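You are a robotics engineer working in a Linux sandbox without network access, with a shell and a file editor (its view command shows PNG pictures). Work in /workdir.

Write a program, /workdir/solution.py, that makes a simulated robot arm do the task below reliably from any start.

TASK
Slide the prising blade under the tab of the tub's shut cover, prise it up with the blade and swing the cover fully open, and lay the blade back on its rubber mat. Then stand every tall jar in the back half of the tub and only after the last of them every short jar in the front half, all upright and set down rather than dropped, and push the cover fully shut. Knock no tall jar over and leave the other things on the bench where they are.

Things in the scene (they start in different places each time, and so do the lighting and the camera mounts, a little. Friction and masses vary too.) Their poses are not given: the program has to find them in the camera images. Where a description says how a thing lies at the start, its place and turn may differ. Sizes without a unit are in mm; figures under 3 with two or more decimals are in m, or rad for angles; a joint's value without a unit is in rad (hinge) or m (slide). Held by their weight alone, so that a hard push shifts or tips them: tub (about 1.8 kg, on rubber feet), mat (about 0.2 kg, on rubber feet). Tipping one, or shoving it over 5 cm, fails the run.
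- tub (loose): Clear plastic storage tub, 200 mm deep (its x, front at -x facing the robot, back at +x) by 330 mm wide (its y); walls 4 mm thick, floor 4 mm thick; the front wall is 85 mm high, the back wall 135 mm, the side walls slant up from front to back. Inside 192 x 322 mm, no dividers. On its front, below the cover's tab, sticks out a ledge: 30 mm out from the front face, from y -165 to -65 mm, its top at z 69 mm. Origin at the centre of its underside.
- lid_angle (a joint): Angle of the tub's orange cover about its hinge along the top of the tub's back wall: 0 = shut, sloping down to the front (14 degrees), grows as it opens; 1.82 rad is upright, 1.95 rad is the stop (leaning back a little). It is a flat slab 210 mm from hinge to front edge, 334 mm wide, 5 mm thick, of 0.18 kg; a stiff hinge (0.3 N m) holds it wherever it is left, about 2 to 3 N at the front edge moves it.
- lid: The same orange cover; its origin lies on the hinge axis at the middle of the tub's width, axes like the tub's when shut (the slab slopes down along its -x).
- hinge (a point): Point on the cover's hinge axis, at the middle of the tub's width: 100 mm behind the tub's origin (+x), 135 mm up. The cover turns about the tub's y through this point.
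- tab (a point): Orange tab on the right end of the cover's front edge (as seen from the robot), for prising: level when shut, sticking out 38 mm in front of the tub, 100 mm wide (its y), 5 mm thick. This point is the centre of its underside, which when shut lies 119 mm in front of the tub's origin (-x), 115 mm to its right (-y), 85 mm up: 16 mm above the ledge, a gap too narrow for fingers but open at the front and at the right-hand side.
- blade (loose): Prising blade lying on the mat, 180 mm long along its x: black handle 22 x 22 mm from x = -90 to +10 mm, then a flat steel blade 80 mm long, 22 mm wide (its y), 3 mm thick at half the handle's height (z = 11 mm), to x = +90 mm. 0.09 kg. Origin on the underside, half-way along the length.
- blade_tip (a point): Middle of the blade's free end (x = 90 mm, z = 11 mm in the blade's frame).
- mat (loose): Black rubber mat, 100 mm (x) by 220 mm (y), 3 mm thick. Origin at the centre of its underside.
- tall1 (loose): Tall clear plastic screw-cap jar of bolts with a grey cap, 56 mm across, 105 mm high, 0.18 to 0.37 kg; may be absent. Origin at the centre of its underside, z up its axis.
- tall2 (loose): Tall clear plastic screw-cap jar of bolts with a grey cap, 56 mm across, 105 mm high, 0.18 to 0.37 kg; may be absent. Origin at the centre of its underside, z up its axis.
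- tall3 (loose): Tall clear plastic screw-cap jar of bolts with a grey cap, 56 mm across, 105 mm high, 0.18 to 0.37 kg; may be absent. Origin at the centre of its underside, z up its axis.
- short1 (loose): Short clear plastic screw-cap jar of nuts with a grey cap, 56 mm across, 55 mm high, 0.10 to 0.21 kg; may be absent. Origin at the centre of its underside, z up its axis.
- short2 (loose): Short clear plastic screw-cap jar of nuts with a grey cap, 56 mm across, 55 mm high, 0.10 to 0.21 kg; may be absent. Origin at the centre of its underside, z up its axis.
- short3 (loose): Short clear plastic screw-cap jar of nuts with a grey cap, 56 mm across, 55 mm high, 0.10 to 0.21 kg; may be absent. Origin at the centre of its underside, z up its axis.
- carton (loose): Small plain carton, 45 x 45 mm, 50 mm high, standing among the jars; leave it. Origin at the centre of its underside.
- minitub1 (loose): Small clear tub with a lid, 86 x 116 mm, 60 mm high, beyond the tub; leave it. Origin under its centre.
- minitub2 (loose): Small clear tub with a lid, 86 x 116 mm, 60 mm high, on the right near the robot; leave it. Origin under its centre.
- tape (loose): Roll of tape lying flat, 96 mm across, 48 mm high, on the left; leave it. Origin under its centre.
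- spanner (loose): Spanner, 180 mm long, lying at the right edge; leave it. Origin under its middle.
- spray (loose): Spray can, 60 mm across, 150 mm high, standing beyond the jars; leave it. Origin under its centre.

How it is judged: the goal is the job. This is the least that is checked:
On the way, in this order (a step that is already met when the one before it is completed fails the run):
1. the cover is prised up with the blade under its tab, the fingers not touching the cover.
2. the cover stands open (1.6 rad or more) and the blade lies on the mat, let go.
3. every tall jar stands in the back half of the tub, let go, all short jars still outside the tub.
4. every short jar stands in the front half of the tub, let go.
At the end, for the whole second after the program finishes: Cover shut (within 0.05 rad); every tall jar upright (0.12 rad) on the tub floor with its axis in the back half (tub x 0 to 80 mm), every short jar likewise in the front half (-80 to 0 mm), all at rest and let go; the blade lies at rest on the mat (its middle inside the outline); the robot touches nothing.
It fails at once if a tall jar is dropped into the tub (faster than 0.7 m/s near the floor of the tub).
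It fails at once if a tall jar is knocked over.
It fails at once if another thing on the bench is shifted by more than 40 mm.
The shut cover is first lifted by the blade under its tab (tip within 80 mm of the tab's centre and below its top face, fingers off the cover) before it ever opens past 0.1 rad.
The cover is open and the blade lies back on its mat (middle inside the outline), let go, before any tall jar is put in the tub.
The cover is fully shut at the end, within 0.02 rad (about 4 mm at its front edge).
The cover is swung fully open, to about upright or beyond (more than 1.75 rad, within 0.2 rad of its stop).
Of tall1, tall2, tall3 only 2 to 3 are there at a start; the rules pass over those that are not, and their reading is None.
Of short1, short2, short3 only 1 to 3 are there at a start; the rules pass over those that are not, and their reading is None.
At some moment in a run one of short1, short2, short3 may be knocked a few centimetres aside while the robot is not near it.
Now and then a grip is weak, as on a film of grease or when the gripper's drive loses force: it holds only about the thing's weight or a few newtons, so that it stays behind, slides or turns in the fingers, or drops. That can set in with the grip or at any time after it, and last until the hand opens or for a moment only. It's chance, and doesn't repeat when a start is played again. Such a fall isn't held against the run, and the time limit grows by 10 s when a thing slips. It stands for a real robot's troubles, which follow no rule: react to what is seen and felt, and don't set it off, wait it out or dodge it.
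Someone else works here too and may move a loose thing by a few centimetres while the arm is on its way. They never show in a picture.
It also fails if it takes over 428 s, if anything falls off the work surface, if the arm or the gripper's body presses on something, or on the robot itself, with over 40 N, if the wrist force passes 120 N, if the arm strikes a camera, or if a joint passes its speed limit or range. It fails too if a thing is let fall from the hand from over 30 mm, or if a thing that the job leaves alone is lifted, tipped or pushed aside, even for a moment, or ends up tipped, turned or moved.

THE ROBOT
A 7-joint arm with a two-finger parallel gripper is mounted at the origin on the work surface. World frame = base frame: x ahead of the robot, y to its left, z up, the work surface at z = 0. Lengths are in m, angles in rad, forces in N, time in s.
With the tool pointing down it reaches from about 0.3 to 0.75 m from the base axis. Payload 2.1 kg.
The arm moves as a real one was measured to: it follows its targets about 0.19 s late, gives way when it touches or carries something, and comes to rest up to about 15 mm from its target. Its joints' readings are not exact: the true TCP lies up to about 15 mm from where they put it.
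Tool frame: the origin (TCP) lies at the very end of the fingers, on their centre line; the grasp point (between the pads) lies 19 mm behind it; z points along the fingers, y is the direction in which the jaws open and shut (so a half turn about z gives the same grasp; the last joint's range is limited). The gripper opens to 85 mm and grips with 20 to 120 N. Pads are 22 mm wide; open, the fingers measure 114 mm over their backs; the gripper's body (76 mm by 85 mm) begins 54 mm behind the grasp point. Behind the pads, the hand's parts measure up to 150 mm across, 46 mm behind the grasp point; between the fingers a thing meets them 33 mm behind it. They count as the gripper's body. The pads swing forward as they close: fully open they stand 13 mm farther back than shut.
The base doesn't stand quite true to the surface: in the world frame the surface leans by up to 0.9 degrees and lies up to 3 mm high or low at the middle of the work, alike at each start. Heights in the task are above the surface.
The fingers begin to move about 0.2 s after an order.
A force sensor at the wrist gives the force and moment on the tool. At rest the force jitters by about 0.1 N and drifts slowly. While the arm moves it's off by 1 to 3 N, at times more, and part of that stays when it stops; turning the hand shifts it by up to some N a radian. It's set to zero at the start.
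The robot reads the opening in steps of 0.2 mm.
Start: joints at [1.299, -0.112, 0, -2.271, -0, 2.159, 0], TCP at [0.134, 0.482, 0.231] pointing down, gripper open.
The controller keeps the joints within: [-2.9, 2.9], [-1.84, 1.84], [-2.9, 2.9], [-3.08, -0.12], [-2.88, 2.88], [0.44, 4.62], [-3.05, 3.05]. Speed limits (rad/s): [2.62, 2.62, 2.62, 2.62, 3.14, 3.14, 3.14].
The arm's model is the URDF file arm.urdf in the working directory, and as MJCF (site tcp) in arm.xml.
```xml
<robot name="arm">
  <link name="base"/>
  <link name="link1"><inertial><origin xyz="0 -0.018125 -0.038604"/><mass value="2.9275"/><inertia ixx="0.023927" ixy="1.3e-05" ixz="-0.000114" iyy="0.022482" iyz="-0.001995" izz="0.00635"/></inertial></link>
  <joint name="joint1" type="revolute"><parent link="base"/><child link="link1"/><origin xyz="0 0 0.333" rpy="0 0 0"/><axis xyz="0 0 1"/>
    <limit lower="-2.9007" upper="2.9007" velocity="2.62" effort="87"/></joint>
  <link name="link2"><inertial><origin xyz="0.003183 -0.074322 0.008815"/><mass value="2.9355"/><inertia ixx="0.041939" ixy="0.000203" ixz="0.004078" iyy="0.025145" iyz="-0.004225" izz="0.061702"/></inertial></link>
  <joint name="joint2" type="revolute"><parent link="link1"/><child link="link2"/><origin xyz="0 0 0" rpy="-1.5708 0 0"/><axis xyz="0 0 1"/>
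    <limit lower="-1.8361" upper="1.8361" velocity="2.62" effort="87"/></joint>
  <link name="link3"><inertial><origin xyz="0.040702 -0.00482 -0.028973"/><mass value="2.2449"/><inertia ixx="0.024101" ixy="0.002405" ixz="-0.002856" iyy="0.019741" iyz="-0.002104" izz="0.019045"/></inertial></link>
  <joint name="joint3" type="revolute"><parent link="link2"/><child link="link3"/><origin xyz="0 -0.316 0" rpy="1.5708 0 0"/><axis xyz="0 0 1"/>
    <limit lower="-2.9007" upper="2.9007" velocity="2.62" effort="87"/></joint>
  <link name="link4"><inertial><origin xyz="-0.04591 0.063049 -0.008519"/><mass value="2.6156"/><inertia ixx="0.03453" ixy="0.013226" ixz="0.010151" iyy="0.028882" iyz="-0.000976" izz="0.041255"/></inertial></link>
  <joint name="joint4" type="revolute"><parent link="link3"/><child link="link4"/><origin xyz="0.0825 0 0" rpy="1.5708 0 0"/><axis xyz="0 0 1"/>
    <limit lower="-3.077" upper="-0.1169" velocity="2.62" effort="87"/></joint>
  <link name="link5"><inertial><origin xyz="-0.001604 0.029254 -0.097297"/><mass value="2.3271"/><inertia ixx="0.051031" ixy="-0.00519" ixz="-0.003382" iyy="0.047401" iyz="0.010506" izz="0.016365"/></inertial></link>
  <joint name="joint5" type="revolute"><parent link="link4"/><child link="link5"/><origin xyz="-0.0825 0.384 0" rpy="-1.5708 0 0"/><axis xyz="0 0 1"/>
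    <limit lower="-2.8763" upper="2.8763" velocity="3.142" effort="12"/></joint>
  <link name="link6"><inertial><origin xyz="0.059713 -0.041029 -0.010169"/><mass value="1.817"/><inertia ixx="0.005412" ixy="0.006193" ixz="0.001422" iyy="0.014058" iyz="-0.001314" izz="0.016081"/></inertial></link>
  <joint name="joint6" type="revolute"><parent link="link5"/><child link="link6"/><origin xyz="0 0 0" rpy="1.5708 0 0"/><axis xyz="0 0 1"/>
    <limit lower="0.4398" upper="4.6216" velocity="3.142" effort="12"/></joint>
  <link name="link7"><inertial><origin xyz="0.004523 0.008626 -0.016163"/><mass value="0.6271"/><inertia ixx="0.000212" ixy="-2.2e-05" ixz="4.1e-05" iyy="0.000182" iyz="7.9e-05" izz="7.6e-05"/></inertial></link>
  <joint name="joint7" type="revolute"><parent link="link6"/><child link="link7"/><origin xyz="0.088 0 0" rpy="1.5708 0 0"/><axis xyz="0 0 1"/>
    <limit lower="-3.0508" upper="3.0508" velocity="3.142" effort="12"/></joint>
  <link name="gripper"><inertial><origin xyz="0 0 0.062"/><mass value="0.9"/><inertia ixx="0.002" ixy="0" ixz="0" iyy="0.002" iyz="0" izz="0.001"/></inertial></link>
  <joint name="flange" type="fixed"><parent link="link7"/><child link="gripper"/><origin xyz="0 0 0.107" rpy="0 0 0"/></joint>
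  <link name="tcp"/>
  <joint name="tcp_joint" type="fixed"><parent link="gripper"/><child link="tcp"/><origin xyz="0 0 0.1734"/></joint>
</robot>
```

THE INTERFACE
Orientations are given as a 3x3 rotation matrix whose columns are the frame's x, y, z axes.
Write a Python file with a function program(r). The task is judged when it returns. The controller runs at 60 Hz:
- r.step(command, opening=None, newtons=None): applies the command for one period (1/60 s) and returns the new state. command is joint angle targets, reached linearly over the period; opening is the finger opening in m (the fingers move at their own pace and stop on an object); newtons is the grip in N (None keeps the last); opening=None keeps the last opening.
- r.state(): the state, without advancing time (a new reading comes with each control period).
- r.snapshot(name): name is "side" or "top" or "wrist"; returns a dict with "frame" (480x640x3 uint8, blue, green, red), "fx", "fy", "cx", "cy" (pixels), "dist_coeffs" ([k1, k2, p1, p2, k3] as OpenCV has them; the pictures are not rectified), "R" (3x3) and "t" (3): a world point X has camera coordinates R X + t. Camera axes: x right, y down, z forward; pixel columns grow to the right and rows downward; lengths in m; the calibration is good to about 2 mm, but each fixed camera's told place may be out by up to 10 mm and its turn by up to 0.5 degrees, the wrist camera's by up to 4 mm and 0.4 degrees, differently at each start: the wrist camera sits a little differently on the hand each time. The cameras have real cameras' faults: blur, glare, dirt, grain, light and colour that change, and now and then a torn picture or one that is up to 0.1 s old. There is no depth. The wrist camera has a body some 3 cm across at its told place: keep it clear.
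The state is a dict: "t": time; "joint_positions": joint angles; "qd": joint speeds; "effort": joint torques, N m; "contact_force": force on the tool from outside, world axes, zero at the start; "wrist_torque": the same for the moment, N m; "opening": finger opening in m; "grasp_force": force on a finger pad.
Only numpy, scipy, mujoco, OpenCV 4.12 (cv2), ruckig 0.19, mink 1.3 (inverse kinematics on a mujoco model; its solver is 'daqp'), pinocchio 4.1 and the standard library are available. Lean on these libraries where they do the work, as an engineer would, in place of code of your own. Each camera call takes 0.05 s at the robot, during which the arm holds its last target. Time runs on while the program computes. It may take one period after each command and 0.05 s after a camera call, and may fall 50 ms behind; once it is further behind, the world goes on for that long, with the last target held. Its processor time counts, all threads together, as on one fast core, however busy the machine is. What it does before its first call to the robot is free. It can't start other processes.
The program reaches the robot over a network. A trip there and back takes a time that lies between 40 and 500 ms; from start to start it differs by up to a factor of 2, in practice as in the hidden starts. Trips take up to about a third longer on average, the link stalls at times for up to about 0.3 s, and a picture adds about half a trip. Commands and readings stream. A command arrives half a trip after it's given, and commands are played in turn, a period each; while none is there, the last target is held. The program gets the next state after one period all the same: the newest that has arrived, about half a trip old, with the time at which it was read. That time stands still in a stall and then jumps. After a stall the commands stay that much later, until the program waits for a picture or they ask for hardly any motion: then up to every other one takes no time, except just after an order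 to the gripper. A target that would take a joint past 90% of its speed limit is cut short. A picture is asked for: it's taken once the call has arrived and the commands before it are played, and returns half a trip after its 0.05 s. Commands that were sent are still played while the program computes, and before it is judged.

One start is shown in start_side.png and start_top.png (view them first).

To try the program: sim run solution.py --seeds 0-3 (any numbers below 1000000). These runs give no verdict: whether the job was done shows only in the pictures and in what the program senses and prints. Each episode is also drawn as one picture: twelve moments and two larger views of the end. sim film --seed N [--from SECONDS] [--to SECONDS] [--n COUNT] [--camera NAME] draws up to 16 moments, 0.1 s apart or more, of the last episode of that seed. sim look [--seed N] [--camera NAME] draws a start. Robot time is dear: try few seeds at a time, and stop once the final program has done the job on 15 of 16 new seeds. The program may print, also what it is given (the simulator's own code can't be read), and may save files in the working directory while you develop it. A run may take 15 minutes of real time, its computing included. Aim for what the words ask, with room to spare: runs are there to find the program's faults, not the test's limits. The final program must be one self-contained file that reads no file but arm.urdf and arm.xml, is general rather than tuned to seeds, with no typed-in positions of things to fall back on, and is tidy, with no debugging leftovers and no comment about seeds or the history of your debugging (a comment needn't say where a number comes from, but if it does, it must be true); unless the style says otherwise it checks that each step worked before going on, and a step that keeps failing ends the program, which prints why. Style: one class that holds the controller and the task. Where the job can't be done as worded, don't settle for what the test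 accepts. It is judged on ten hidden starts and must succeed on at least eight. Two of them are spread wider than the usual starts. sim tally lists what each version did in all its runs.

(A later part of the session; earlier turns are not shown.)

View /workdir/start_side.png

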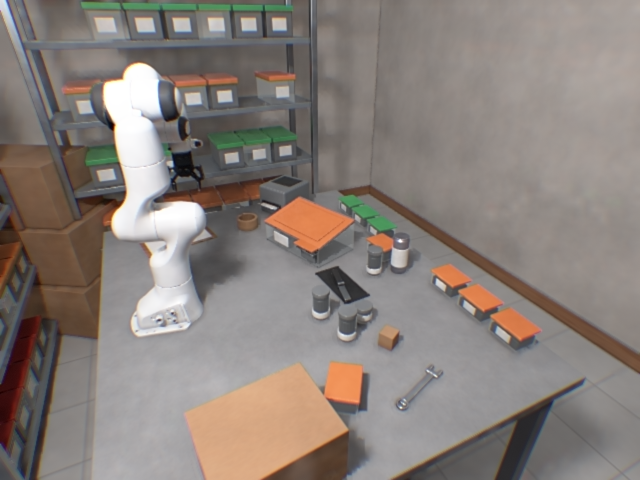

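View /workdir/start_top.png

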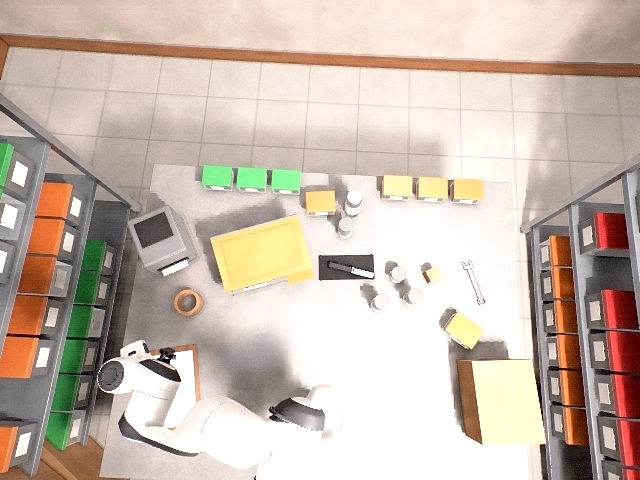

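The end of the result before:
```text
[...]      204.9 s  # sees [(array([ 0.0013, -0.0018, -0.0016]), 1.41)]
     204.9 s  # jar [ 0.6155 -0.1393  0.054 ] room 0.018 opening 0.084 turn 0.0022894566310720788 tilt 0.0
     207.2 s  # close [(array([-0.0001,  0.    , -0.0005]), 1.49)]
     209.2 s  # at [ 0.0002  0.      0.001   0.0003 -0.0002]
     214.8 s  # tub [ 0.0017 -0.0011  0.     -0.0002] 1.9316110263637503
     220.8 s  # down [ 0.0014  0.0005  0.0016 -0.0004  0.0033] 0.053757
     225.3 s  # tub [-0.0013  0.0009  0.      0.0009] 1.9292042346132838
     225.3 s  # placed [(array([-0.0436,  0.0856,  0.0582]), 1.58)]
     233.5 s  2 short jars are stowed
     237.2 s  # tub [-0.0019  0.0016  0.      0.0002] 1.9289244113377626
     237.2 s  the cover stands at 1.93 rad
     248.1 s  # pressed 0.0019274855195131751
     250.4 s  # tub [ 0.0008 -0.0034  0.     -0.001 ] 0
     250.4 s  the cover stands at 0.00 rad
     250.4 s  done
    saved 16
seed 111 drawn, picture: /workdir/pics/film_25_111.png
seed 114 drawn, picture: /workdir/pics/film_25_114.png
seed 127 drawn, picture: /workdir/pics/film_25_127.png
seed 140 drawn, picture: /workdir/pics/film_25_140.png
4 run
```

```bash
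cd /workdir && cat dev/grips.py; python dev/grips.py 13 14 15 16; python - <<'E'
import cv2,numpy as np
ims=[cv2.imread(f'/workdir/pics/film_25_{s}.png') for s in (111,114,127,140)]
print(ims[0].shape)
cv2.imwrite('/workdir/pics/m.png',np.vstack([np.hstack([i[675:] for i in ims[:2]]),np.hstack([i[675:] for i in ims[2:]])]))
E
```

View /workdir/pics/m.png

```text
import pickle,numpy as np,sys
for k in sys.argv[1:]:
    L,_=pickle.load(open(f'data/r{k}.pkl','rb')); t,w,f=L[:,0],L[:,21],L[:,22]
    on=(f>.3)&(w>.01); idx=np.where(np.diff(on.astype(int))==1)[0]; end=np.where(np.diff(on.astype(int))==-1)[0]; n=0
    for a,b in zip(idx,end):
        if t[b]-t[a]>.25:
            n+=1; low=np.where(f[a+6:b-4]<70)[0]
            if len(low): i=a+6+low[0]; print(k,'grip',round(t[a],1),'-',round(t[b],1),'w',round(w[a+6],3),'weak after',round(t[i]-t[a],1),[int(x) for x in f[i:b:10][:25]],'then w',round(w[min(b+20,len(w)-1)],3))
    print(k,n,'grips')
13 5 grips
14 6 grips
15 grip 36.1 - 42.5 w 0.02 weak after 2.3 [9, 102, 102, 102, 102, 102, 102, 103, 103, 103, 103, 103, 102, 102, 102, 102, 102, 102, 103, 104, 104, 104, 104, 104, 104] then w 0.044
15 grip 130.9 - 133.0 w 0.054 weak after 0.3 [49, 30, 30, 30, 30, 30, 30, 30, 30, 30, 30] then w 0.084
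15 grip 177.2 - 179.5 w 0.054 weak after 0.3 [34, 18, 17, 17, 17, 17, 17, 17, 17, 17, 17, 17] then w 0.064
15 8 grips
16 grip 36.3 - 39.2 w 0.02 weak after 0.2 [47, 22, 22, 22, 22, 22, 22, 22, 22, 22, 19, 20, 20, 22] then w 0.044
16 grip 49.3 - 52.1 w 0.02 weak after 0.3 [47, 4, 3, 3, 3, 3, 3, 4, 4, 1, 3, 4, 3, 3] then w 0.044
16 8 grips
(1125, 1200, 3)
```

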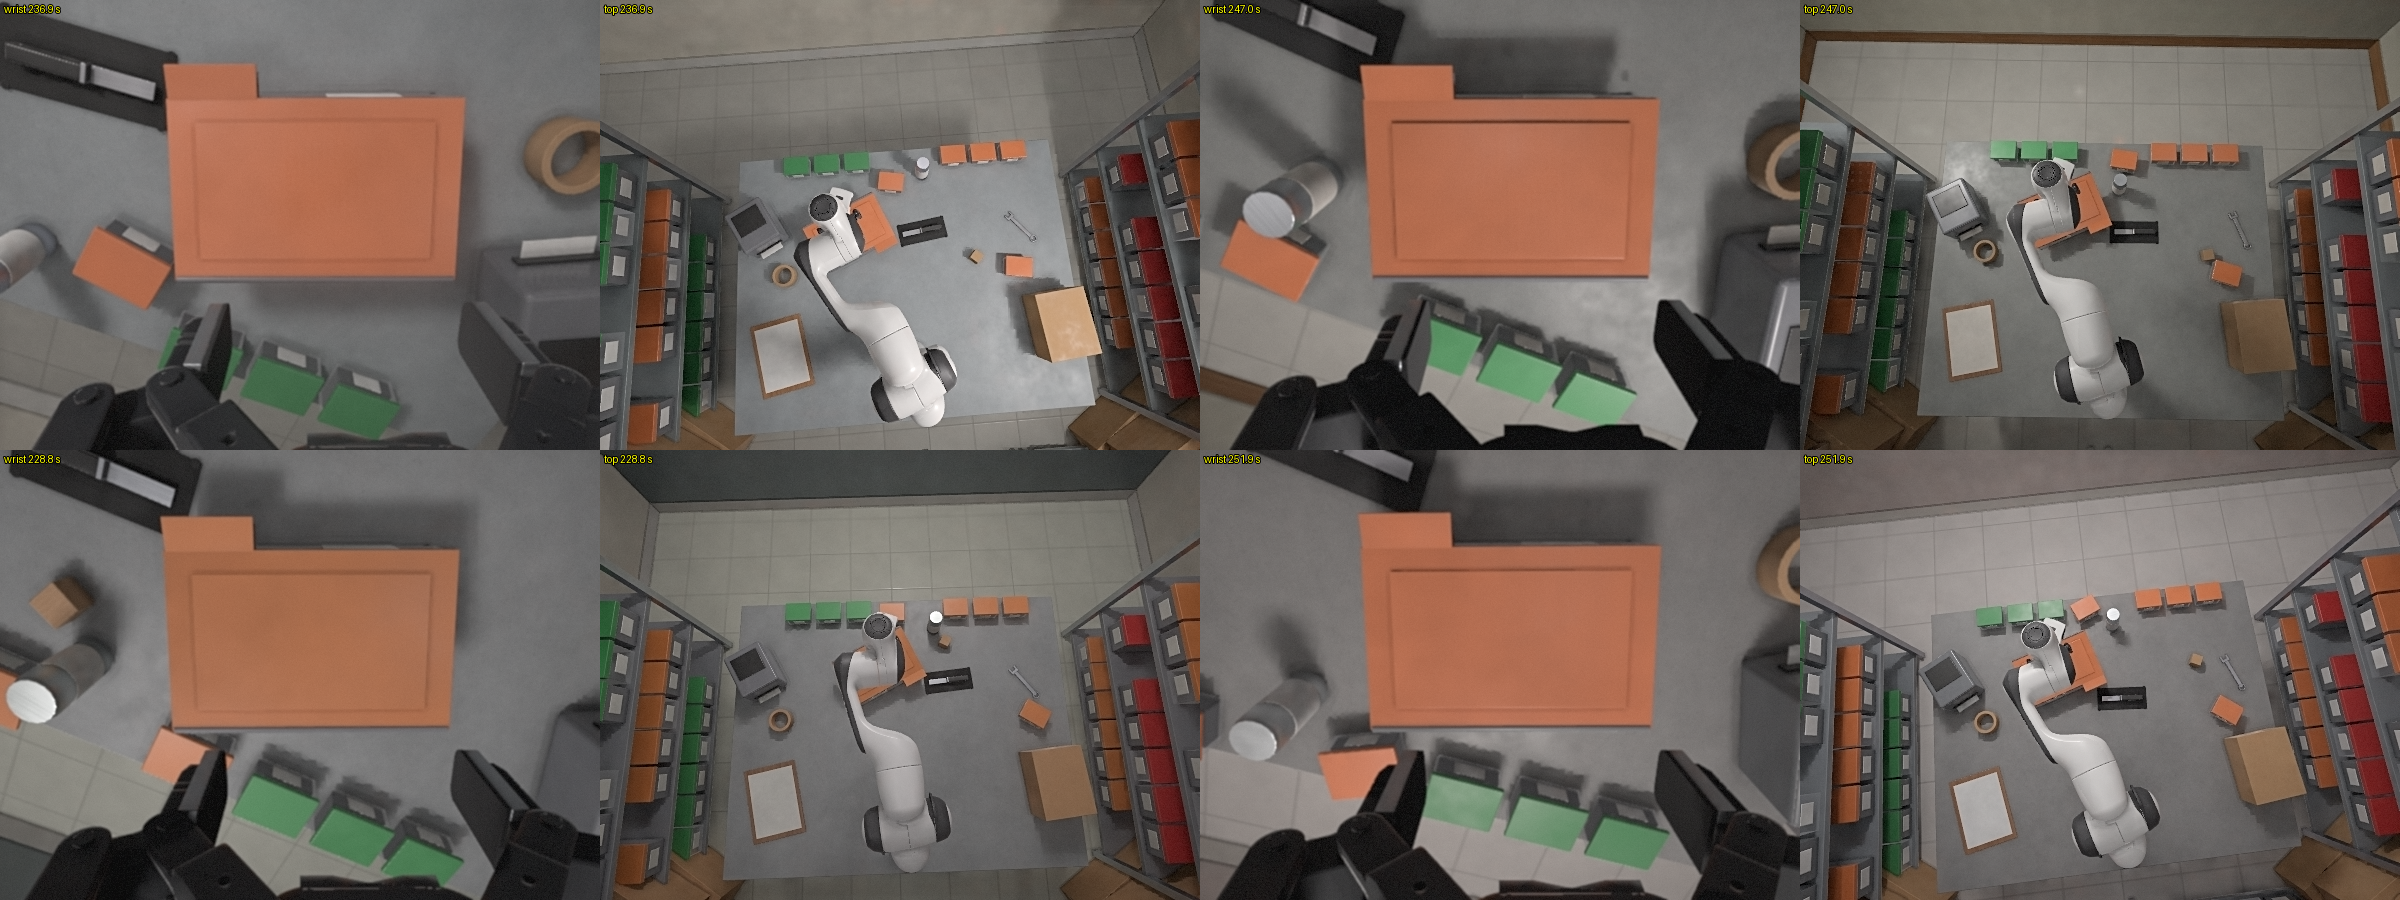

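```bash
cd /workdir && cat > dev/g2.py <<'E'
import pickle,numpy as np,sys,glob
n=0
for k in range(len(glob.glob('data/r*.pkl'))):
    L,_=pickle.load(open(f'data/r{k}.pkl','rb')); t,w,f=L[:,0],L[:,21],L[:,22]
    on=(f>.3)&(w>.01); idx=np.where(np.diff(on.astype(int))==1)[0]; end=np.where(np.diff(on.astype(int))==-1)[0]
    for a,b in zip(idx,end):
        if t[b]-t[a]>.25:
            n+=1; ref=np.median(f[a+4:a+12]); low=np.where(f[a+10:b-8]<.93*min(ref,100))[0]
            if len(low) or ref<90:
                i=a+10+(low[0] if len(low) else 0); print(k,'t',round(t[a],1),'len',round(t[b]-t[a],1),'w',round(w[a+6],3),'ref',int(ref),'after',round(t[i]-t[a],1),'n low',len(low),[int(x) for x in f[i:b:4][:14]],'then w',round(w[min(b+20,len(w)-1)],3))
print(n)
E
python dev/g2.py
```

```text
0 t 97.0 len 15.3 w 0.054 ref 84 after 0.2 n low 0 [85, 85, 85, 85, 85, 85, 85, 85, 85, 85, 85, 85, 85, 85] then w 0.066
0 t 125.1 len 14.2 w 0.054 ref 84 after 0.2 n low 0 [85, 85, 85, 85, 85, 85, 85, 85, 85, 85, 85, 85, 85, 85] then w 0.066
0 t 151.9 len 16.8 w 0.054 ref 84 after 0.2 n low 0 [84, 84, 84, 84, 84, 84, 84, 84, 84, 84, 84, 84, 84, 84] then w 0.066
0 t 183.9 len 17.1 w 0.054 ref 84 after 0.2 n low 0 [84, 84, 84, 84, 84, 84, 84, 84, 84, 84, 84, 84, 84, 84] then w 0.066
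0 t 216.2 len 17.2 w 0.054 ref 84 after 0.2 n low 0 [84, 84, 84, 84, 84, 84, 84, 84, 84, 84, 84, 84, 84, 84] then w 0.066
1 t 66.5 len 5.9 w 0.02 ref 100 after 0.3 n low 305 [41, 5, 2, 2, 2, 2, 2, 2, 2, 2, 2, 1, 1, 2] then w 0.044
1 t 89.4 len 4.2 w 0.02 ref 99 after 0.3 n low 203 [47, 24, 22, 22, 22, 22, 22, 22, 22, 22, 22, 22, 22, 22] then w 0.044
1 t 110.6 len 16.4 w 0.02 ref 99 after 13.9 n low 145 [60, 12, 10, 10, 9, 8, 5, 8, 10, 12, 13, 14, 11, 10] then w 0.044
2 t 88.9 len 13.5 w 0.054 ref 84 after 0.2 n low 0 [85, 85, 85, 85, 85, 85, 85, 84, 84, 84, 84, 84, 84, 84] then w 0.066
2 t 115.3 len 12.4 w 0.054 ref 84 after 0.1 n low 0 [85, 85, 85, 85, 85, 85, 85, 85, 85, 85, 85, 85, 85, 85] then w 0.066
2 t 149.1 len 11.6 w 0.054 ref 84 after 0.2 n low 0 [84, 84, 84, 84, 84, 84, 84, 84, 84, 84, 84, 84, 84, 84] then w 0.066
2 t 173.6 len 12.3 w 0.054 ref 83 after 0.2 n low 0 [84, 84, 84, 84, 84, 84, 84, 84, 84, 84, 84, 84, 84, 84] then w 0.066
2 t 199.0 len 12.5 w 0.054 ref 83 after 0.3 n low 666 [44, 26, 26, 26, 26, 26, 26, 26, 26, 26, 26, 26, 26, 26] then w 0.066
3 t 69.1 len 6.6 w 0.02 ref 99 after 0.3 n low 339 [78, 14, 6, 6, 6, 6, 6, 6, 6, 6, 6, 6, 6, 6] then w 0.044
4 t 32.2 len 4.3 w 0.02 ref 100 after 0.2 n low 217 [78, 14, 3, 3, 3, 3, 3, 3, 2, 2, 2, 2, 3, 3] then w 0.044
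4 t 133.5 len 11.9 w 0.054 ref 84 after 0.2 n low 0 [85, 85, 85, 85, 85, 85, 85, 85, 84, 84, 84, 84, 84, 84] then w 0.066
4 t 157.2 len 12.9 w 0.054 ref 84 after 0.2 n low 0 [85, 85, 85, 85, 85, 85, 85, 85, 84, 84, 84, 84, 84, 84] then w 0.066
4 t 188.5 len 12.8 w 0.054 ref 84 after 0.2 n low 0 [84, 84, 84, 84, 84, 84, 84, 84, 84, 84, 84, 84, 84, 84] then w 0.066
4 t 215.8 len 12.9 w 0.054 ref 84 after 0.2 n low 0 [84, 84, 84, 84, 84, 84, 84, 84, 84, 84, 84, 84, 84, 84] then w 0.066
5 t 83.0 len 12.8 w 0.054 ref 84 after 0.2 n low 0 [85, 85, 85, 85, 85, 85, 85, 85, 85, 84, 84, 84, 84, 84] then w 0.066
5 t 108.1 len 12.1 w 0.054 ref 84 after 0.2 n low 0 [85, 85, 85, 85, 85, 85, 84, 84, 84, 84, 84, 84, 84, 84] then w 0.066
5 t 139.7 len 13.0 w 0.054 ref 84 after 0.2 n low 0 [86, 84, 84, 84, 84, 84, 84, 84, 84, 84, 84, 84, 84, 84] then w 0.066
6 t 89.4 len 17.0 w 0.054 ref 84 after 0.2 n low 0 [84, 84, 84, 84, 84, 84, 84, 84, 84, 84, 84, 84, 84, 84] then w 0.066
6 t 119.1 len 16.2 w 0.054 ref 84 after 0.2 n low 0 [84, 84, 84, 84, 84, 84, 84, 84, 84, 84, 84, 84, 84, 84] then w 0.066
6 t 156.5 len 15.2 w 0.054 ref 84 after 0.2 n low 0 [84, 86, 84, 84, 84, 84, 84, 84, 84, 84, 84, 84, 84, 84] then w 0.066
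6 t 184.9 len 14.5 w 0.054 ref 84 after 0.2 n low 0 [84, 86, 84, 84, 84, 84, 84, 84, 84, 84, 84, 84, 84, 84] then w 0.066
7 t 89.8 len 14.4 w 0.054 ref 84 after 0.2 n low 0 [84, 84, 84, 84, 84, 84, 84, 84, 84, 84, 84, 84, 84, 84] then w 0.066
7 t 117.7 len 15.0 w 0.054 ref 84 after 0.2 n low 0 [85, 84, 84, 84, 84, 84, 84, 84, 84, 84, 84, 84, 84, 84] then w 0.066
7 t 145.4 len 12.9 w 0.054 ref 84 after 0.2 n low 0 [86, 84, 84, 84, 84, 84, 84, 84, 84, 84, 84, 84, 84, 84] then w 0.066
7 t 170.4 len 14.2 w 0.054 ref 84 after 0.2 n low 0 [84, 84, 84, 84, 84, 84, 84, 84, 84, 84, 84, 84, 84, 84] then w 0.066
7 t 197.1 len 14.4 w 0.054 ref 84 after 0.1 n low 0 [84, 84, 84, 84, 84, 84, 84, 84, 84, 84, 84, 84, 84, 84] then w 0.066
8 t 34.9 len 3.3 w 0.02 ref 100 after 0.3 n low 144 [40, 8, 6, 6, 6, 6, 6, 6, 6, 6, 6, 6, 6, 6] then w 0.044
8 t 103.4 len 14.5 w 0.054 ref 84 after 0.2 n low 0 [84, 85, 85, 85, 85, 85, 85, 85, 84, 84, 84, 84, 84, 84] then w 0.066
8 t 130.4 len 14.2 w 0.054 ref 84 after 0.2 n low 0 [85, 85, 85, 85, 85, 85, 85, 85, 85, 85, 85, 85, 84, 84] then w 0.066
8 t 156.4 len 12.3 w 0.054 ref 85 after 0.2 n low 0 [85, 85, 85, 85, 85, 85, 85, 85, 85, 85, 85, 84, 84, 84] then w 0.066
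8 t 183.3 len 14.2 w 0.054 ref 84 after 0.2 n low 0 [84, 84, 84, 84, 84, 84, 84, 84, 84, 84, 84, 84, 84, 84] then w 0.066
8 t 211.2 len 12.8 w 0.054 ref 84 after 0.2 n low 0 [84, 84, 84, 84, 84, 84, 84, 84, 84, 84, 84, 84, 84, 84] then w 0.066
10 t 85.9 len 2.0 w 0.054 ref 105 after 0.3 n low 98 [56, 14, 12, 12, 12, 12, 12, 12, 12, 12, 12, 12, 12, 12] then w 0.084
11 t 143.2 len 5.1 w 0.084 ref 6 after 5.0 n low 1 [5, 2, 1] then w 0.084
11 t 150.8 len 5.3 w 0.084 ref 8 after 5.1 n low 7 [8, 6, 3, 1] then w 0.084
11 t 158.5 len 5.4 w 0.084 ref 9 after 5.1 n low 8 [8, 7, 4, 2] then w 0.084
11 t 166.3 len 5.3 w 0.084 ref 11 after 4.9 n low 16 [10, 10, 8, 7, 5, 2, 0] then w 0.084
11 t 174.1 len 4.8 w 0.084 ref 8 after 0.2 n low 0 [10, 11, 12, 13, 13, 13, 14, 14, 14, 14, 14, 15, 15, 15] then w 0.084
12 t 101.9 len 2.6 w 0.054 ref 105 after 0.7 n low 19 [56, 27, 24, 23, 22, 105, 105, 105, 105, 105, 107, 106, 106, 106] then w 0.084
12 t 112.1 len 2.1 w 0.054 ref 105 after 0.3 n low 99 [56, 28, 26, 26, 26, 26, 26, 26, 26, 26, 26, 26, 26, 26] then w 0.084
15 t 36.1 len 6.4 w 0.02 ref 100 after 2.3 n low 6 [9, 7, 102, 102, 102, 102, 102, 102, 102, 102, 102, 102, 102, 102] then w 0.044
15 t 130.9 len 2.1 w 0.054 ref 105 after 0.3 n low 102 [81, 33, 31, 30, 30, 30, 30, 30, 30, 30, 30, 30, 30, 30] then w 0.084
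15 t 177.2 len 2.3 w 0.054 ref 104 after 0.3 n low 112 [81, 20, 18, 18, 17, 17, 17, 17, 17, 17, 17, 17, 17, 17] then w 0.064
16 t 36.3 len 2.9 w 0.02 ref 99 after 0.2 n low 130 [78, 23, 22, 22, 22, 22, 22, 22, 22, 22, 22, 22, 22, 22] then w 0.044
16 t 49.3 len 2.8 w 0.02 ref 98 after 0.3 n low 123 [47, 5, 4, 4, 3, 3, 3, 3, 3, 3, 3, 3, 3, 3] then w 0.044
102
```

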